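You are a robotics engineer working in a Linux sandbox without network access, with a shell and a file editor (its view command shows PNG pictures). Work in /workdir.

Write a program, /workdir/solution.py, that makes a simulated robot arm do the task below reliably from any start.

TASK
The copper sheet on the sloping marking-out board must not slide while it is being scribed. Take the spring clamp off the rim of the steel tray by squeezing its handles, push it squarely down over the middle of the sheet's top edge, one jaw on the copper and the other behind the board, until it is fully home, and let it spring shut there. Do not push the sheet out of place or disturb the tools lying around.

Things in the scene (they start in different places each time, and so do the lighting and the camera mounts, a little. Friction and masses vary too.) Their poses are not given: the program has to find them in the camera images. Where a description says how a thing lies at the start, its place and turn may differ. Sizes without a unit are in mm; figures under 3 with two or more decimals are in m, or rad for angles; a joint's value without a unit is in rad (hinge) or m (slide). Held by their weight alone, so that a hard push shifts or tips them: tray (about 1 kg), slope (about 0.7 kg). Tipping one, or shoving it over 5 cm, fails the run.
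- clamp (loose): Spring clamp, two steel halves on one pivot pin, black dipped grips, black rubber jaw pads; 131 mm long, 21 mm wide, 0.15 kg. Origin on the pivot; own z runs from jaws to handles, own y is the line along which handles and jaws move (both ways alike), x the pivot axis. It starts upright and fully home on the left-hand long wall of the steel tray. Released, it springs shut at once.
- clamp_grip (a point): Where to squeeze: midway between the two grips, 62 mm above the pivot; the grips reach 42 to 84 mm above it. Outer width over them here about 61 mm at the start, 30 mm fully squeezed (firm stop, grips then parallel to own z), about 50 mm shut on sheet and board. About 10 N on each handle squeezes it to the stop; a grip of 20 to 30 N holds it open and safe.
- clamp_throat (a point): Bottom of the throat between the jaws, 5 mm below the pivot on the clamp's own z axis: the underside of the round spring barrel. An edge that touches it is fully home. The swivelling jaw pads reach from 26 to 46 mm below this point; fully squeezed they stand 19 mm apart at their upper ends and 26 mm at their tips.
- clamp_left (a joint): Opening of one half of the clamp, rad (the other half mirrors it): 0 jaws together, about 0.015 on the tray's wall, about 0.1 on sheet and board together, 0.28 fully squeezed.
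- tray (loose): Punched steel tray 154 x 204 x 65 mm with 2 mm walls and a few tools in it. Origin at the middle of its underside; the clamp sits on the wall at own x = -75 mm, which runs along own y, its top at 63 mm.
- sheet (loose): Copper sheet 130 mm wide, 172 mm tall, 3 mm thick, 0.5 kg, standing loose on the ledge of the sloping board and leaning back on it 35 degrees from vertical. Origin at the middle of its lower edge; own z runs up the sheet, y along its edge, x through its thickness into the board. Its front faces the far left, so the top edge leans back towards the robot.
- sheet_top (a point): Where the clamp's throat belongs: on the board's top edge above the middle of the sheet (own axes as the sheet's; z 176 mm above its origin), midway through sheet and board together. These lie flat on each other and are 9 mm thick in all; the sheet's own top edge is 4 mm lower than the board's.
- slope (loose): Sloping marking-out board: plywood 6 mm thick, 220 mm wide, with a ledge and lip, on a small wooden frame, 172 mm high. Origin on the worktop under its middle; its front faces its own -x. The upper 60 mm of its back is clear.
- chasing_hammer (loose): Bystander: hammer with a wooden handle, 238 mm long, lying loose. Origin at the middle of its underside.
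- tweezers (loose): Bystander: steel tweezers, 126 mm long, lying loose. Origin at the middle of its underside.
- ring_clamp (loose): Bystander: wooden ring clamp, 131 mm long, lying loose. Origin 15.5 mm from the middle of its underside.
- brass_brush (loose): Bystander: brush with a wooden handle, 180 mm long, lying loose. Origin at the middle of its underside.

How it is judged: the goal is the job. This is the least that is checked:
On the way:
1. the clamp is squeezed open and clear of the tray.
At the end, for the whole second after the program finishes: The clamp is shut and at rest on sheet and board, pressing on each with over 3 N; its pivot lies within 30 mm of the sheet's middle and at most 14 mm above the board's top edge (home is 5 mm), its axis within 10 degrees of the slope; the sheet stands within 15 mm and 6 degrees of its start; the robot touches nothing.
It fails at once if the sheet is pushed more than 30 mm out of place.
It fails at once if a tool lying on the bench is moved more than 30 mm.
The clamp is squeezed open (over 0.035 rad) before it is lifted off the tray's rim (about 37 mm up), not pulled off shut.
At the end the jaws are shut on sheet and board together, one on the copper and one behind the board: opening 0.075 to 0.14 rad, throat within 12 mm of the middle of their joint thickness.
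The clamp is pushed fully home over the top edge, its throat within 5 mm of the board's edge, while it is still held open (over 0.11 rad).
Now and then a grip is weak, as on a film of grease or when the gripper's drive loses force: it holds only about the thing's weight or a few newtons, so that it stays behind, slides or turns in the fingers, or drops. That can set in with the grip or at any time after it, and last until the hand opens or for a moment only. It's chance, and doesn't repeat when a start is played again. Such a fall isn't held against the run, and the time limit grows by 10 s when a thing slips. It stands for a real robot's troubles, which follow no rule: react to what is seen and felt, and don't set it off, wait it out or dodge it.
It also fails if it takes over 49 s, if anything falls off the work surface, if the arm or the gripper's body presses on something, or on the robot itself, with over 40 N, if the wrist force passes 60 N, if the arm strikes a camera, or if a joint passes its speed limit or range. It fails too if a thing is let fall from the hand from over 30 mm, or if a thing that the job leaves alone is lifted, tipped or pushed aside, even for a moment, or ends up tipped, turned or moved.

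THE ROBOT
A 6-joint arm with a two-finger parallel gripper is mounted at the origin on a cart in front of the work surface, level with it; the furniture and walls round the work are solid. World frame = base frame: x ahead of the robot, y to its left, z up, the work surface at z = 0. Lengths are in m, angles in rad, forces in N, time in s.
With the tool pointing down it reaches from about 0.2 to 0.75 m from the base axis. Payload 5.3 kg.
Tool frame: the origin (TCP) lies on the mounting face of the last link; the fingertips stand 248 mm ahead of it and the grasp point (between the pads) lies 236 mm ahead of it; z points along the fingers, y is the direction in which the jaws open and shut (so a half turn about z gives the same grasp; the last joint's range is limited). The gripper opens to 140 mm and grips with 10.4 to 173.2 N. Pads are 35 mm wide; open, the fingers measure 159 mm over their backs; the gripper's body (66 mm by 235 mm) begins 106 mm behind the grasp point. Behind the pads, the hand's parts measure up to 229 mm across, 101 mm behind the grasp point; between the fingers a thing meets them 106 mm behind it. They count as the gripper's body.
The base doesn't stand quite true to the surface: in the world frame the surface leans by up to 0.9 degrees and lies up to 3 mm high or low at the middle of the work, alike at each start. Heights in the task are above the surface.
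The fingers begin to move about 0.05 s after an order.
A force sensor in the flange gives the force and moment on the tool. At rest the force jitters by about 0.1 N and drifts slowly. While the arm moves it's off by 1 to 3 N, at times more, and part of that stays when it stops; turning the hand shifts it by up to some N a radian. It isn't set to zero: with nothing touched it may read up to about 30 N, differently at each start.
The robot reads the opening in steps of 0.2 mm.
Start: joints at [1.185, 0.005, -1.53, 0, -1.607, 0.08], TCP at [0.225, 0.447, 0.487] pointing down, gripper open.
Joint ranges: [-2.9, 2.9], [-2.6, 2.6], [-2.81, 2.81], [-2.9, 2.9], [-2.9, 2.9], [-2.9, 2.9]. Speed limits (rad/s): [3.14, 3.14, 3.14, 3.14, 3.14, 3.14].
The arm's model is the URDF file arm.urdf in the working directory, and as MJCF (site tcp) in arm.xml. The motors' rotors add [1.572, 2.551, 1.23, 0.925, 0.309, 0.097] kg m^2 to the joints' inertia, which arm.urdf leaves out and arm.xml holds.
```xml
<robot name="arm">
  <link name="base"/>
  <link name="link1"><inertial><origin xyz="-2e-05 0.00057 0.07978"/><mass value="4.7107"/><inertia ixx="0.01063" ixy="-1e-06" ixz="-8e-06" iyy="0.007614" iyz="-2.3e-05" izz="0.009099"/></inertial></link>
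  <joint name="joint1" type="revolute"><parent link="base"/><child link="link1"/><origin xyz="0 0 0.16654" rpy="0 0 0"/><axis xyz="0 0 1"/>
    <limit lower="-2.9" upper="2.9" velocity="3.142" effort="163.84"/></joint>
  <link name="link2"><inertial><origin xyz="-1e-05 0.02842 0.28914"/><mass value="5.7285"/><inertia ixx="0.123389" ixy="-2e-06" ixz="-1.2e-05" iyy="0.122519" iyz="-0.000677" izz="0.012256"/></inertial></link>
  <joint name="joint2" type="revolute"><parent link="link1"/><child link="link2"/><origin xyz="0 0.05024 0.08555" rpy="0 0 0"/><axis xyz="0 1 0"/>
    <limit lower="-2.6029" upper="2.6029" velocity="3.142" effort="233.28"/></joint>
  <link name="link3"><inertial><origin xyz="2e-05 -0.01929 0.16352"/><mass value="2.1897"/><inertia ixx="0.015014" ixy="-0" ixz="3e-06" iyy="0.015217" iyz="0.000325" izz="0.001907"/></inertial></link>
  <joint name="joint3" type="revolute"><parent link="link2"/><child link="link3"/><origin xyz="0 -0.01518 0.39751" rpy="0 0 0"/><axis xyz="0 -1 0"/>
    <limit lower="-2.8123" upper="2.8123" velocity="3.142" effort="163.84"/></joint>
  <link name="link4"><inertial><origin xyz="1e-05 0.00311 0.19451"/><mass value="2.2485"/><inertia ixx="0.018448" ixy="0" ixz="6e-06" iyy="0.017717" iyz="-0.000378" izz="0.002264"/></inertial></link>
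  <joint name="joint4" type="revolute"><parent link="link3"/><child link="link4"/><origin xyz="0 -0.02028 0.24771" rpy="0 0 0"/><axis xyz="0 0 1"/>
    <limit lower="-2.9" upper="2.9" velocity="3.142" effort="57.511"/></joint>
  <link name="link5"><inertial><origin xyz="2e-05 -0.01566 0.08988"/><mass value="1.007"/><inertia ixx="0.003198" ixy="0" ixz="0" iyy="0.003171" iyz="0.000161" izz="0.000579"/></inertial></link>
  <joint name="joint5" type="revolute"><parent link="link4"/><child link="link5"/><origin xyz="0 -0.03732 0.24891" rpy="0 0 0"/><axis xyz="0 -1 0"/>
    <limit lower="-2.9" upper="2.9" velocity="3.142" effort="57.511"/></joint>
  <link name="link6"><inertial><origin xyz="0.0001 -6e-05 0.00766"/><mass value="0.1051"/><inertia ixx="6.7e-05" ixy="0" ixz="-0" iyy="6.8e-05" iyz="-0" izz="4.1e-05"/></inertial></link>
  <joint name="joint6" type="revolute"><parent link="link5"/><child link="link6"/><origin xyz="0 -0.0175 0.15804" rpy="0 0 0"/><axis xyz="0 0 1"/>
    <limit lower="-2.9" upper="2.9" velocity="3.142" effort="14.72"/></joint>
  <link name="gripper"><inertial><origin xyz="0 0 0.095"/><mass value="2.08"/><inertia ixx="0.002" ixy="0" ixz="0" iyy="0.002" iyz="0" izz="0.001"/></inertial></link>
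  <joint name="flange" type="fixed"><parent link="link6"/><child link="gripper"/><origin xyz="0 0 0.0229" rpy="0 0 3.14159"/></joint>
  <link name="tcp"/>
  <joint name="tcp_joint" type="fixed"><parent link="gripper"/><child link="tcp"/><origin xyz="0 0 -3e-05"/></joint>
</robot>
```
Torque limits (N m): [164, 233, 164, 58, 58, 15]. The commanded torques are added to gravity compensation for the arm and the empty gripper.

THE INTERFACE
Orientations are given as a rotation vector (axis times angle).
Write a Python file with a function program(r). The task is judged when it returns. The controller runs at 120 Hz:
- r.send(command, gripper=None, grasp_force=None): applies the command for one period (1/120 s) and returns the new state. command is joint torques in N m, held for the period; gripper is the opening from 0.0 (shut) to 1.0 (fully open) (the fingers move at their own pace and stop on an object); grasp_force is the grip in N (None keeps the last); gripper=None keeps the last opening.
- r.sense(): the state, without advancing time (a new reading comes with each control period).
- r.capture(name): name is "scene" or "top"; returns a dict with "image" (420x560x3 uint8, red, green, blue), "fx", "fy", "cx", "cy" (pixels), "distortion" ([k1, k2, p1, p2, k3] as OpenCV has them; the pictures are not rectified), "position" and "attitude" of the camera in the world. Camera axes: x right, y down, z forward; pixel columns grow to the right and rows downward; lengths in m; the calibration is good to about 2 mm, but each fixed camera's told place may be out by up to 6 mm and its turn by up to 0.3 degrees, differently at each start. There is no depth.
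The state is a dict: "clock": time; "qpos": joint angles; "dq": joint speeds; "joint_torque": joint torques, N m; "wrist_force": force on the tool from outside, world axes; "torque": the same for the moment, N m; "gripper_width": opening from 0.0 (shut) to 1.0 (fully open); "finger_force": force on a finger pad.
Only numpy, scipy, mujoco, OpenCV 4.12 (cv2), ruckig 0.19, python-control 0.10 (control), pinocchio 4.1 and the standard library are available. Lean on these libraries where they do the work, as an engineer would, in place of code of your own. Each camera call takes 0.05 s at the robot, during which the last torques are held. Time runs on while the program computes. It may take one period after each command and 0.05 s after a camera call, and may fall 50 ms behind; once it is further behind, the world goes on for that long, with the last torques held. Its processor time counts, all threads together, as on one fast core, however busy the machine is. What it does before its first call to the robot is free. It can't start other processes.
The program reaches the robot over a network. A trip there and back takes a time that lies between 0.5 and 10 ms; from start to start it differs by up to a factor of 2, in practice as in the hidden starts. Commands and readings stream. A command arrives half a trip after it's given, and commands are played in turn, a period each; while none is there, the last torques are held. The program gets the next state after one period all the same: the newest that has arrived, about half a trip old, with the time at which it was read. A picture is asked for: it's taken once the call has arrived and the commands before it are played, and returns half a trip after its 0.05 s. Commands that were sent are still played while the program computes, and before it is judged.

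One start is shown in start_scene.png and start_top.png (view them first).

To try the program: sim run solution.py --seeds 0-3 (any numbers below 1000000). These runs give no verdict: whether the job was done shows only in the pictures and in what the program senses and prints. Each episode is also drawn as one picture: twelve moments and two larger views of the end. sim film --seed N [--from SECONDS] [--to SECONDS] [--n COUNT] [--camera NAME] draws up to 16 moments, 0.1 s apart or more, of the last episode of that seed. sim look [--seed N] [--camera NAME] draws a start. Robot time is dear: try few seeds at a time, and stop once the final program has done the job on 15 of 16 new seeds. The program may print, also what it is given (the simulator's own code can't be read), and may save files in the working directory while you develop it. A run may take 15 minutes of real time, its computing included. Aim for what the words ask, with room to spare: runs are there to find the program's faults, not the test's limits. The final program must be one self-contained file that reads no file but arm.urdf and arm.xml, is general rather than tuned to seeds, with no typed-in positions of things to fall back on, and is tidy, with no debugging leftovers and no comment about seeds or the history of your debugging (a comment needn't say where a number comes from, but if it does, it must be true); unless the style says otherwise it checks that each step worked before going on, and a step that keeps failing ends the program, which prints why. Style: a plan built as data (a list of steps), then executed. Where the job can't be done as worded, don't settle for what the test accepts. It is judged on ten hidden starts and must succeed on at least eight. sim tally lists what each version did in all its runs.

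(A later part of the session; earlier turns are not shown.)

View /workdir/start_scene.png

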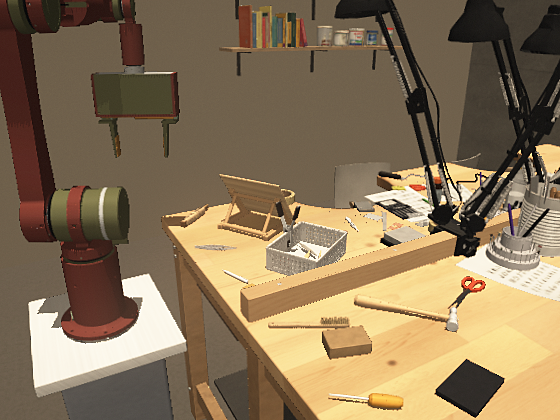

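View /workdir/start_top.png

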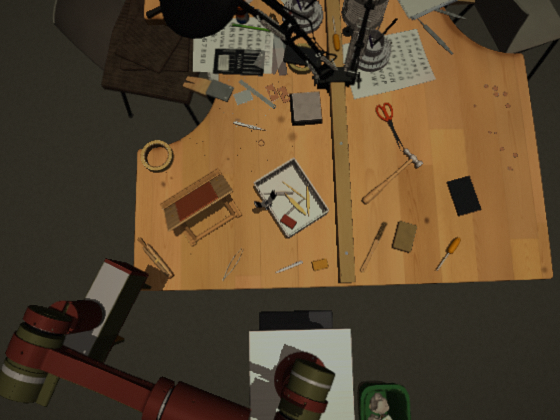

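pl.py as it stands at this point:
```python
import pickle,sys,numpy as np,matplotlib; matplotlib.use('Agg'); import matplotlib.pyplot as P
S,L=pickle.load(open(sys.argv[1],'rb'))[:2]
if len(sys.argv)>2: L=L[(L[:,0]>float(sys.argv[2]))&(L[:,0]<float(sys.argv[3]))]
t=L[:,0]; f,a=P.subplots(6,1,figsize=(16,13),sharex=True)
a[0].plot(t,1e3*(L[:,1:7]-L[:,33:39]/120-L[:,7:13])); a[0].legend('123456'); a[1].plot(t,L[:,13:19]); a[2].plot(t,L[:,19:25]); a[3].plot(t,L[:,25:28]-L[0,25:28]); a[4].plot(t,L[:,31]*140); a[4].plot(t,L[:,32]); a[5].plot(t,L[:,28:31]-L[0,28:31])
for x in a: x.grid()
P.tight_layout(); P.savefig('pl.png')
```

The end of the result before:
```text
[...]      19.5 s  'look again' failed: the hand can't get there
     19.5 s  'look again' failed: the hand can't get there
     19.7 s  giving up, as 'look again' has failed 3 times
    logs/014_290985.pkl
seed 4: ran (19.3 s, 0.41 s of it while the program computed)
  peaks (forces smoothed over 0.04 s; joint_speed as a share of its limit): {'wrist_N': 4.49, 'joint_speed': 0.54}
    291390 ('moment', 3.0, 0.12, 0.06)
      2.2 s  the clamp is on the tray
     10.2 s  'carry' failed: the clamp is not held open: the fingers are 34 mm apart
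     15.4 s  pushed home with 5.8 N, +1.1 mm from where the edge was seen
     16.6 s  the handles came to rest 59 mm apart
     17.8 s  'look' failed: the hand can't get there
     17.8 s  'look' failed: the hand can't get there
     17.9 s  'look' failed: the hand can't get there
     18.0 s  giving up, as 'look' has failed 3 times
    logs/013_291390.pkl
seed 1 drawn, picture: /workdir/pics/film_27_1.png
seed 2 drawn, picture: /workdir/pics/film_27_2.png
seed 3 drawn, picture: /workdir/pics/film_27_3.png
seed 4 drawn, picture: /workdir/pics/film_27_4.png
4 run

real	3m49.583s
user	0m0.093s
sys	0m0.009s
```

View /workdir/pics/film_27_2.png

View /workdir/pics/film_27_3.png

```bash
cd /workdir; python pl.py logs/016* 8 28; python - <<'E'
exec(open('base.py').read())
S,L,H,V,ft,fs=load(glob.glob('logs/016*')[0]); print([(s['name'],round(s['t'],1)) for s in S])
b=fit_board(V[0],V[1]); g=b.p[2]-BOARD_HEIGHT; ims=[]
for k in range(4,len(S)):
    if S[k]['name']=='top':
        m=ClampFinder(V[k:k+2]).lying(ClampFinder(V[:2]),g); print(m.pose.p,m.pose.R[2],m[1:]); ims+=[draw(V[k],m.pose,0,40,480),draw(V[k+1],m.pose,0,40,480)]
grid(ims)
for f in ('013','014'):
    S,L=pickle.load(open(glob.glob(f'logs/{f}*')[0],'rb')); q=L[-1,1:7]; print(q,A.forward(q).p)
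    st=A.forward(S[0]['q']).moved(.06*Z); 
    for t in(Pose(),HALF_TURN): print(np.linalg.norm(A.forward(q).rotation_to(st@t)),A.route(st@t,q))
    print(A.route(A.forward(q),q))
E
```

View /workdir/t.png

View /workdir/pl.png

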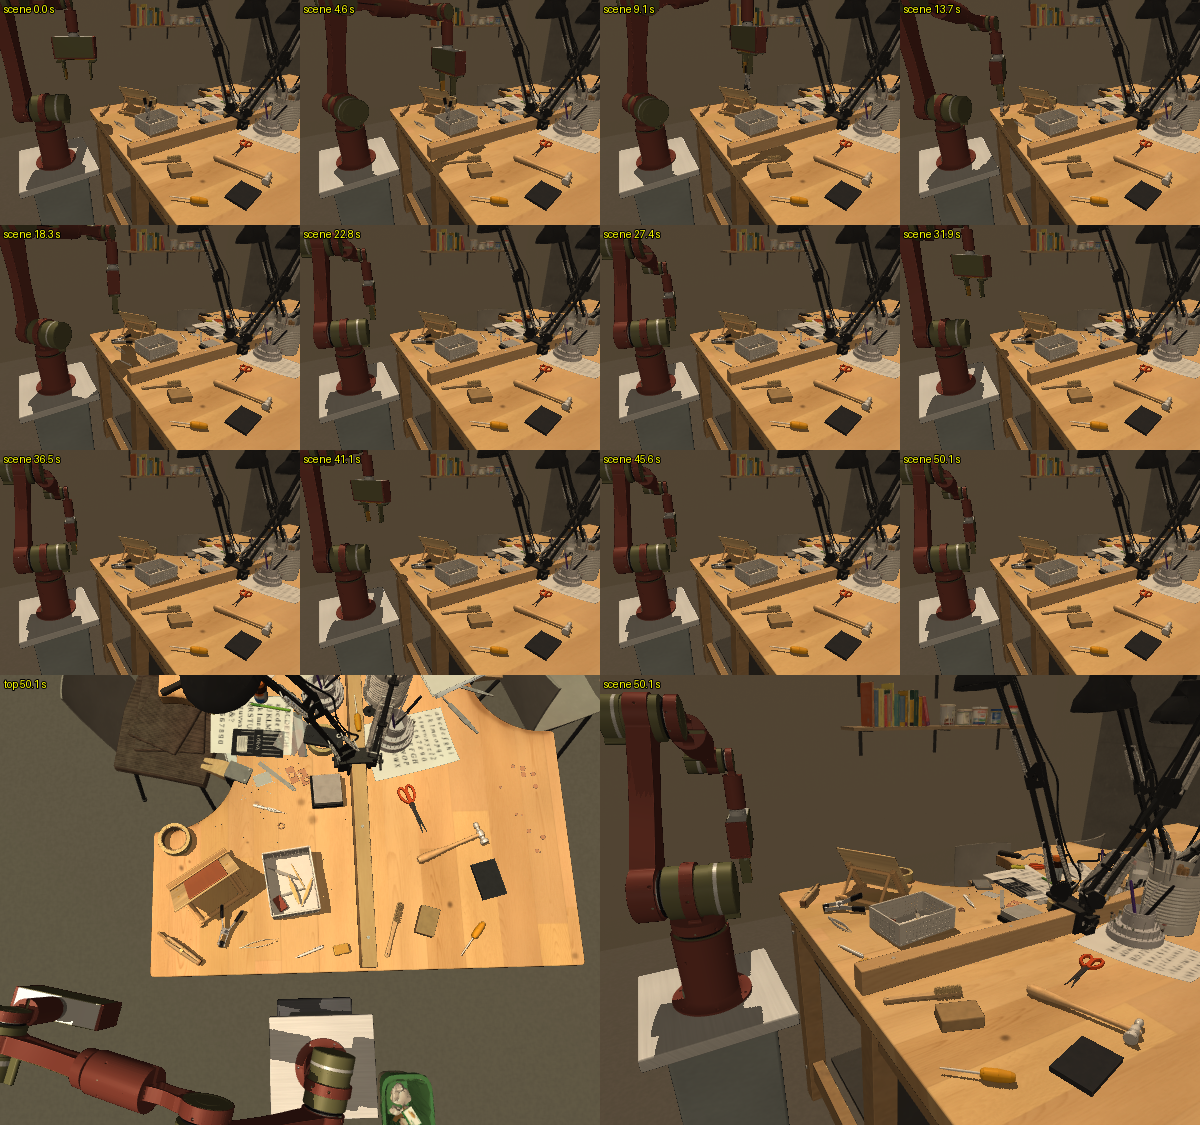

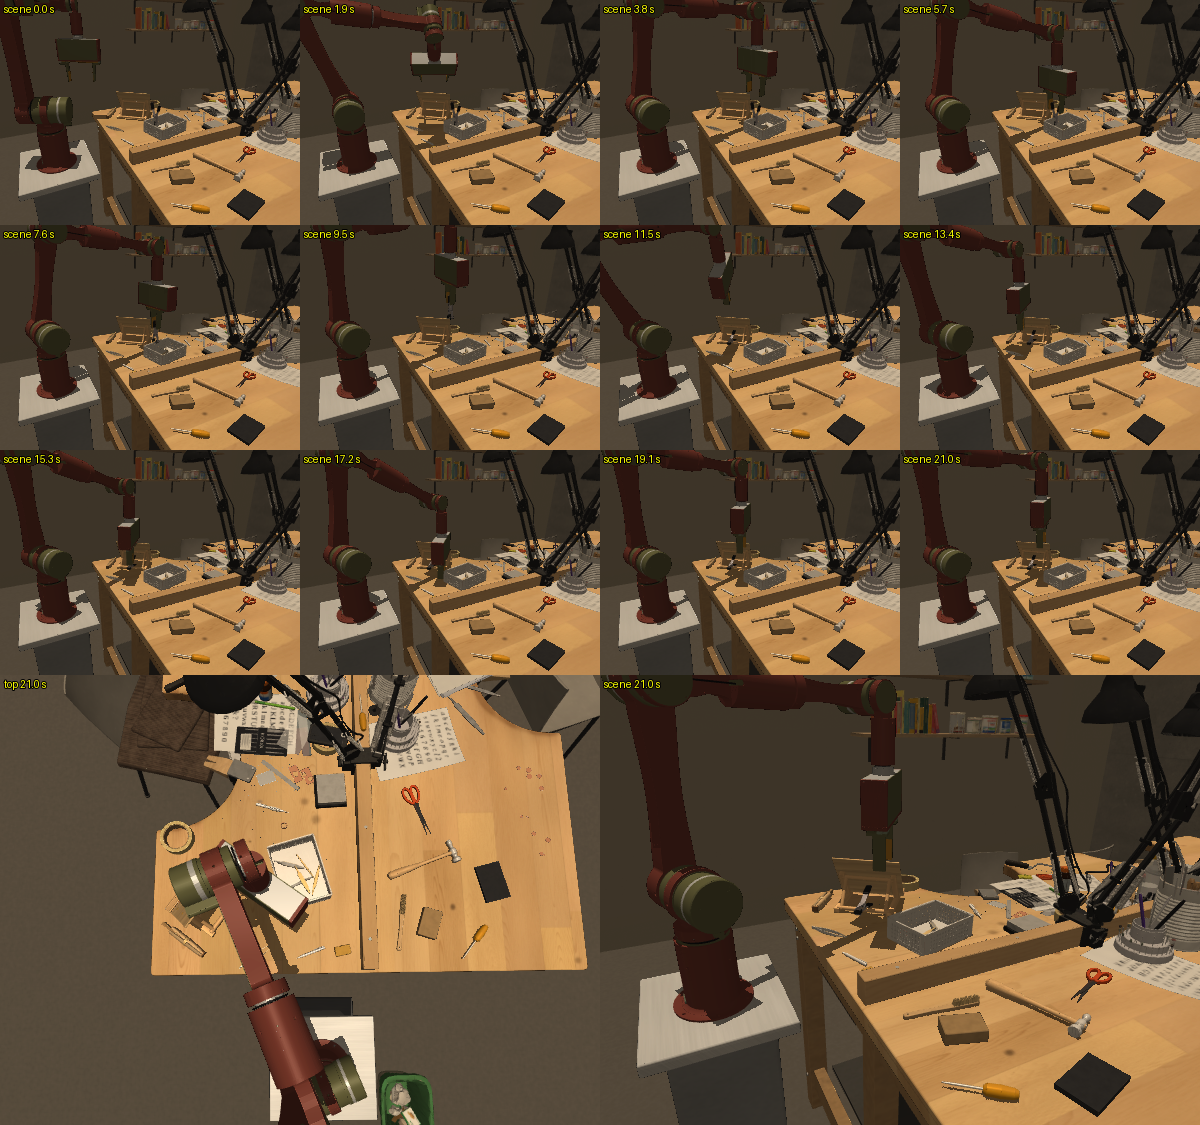

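```text
[('top', 0.2), ('scene', 0.3), ('top', 2.2), ('scene', 2.3), ('scene', 9.3), ('top', 19.8), ('scene', 19.9), ('top', 30.8), ('scene', 30.9), ('top', 41.8), ('scene', 41.9)]
[0.271  0.6698 0.0072] [-1. -0.  0.] (np.float32(0.774595), np.float32(0.5879458))
[0.271  0.6693 0.0072] [-1. -0.  0.] (np.float32(0.77388585), np.float32(0.5859147))
[0.2708 0.6693 0.0072] [-1. -0.  0.] (np.float32(0.77409405), np.float32(0.58610916))
[ 0.6184 -0.4523 -2.0214 -0.0267 -0.9621  1.6177] [0.4863 0.2857 0.2704]
2.1491850325702555 <__main__.Route object at 0x7f5b2e03ba10>
1.1968486005137022 None
<__main__.Route object at 0x7f5b2dc92190>
[ 0.3869  0.0337 -1.5731  0.     -1.5348  1.0171] [0.4871 0.1553 0.2146]
1.7351060080282719 <__main__.Route object at 0x7f5b2e0ba330>
1.4064871384104838 None
<__main__.Route object at 0x7f5b2e0b7950>
```

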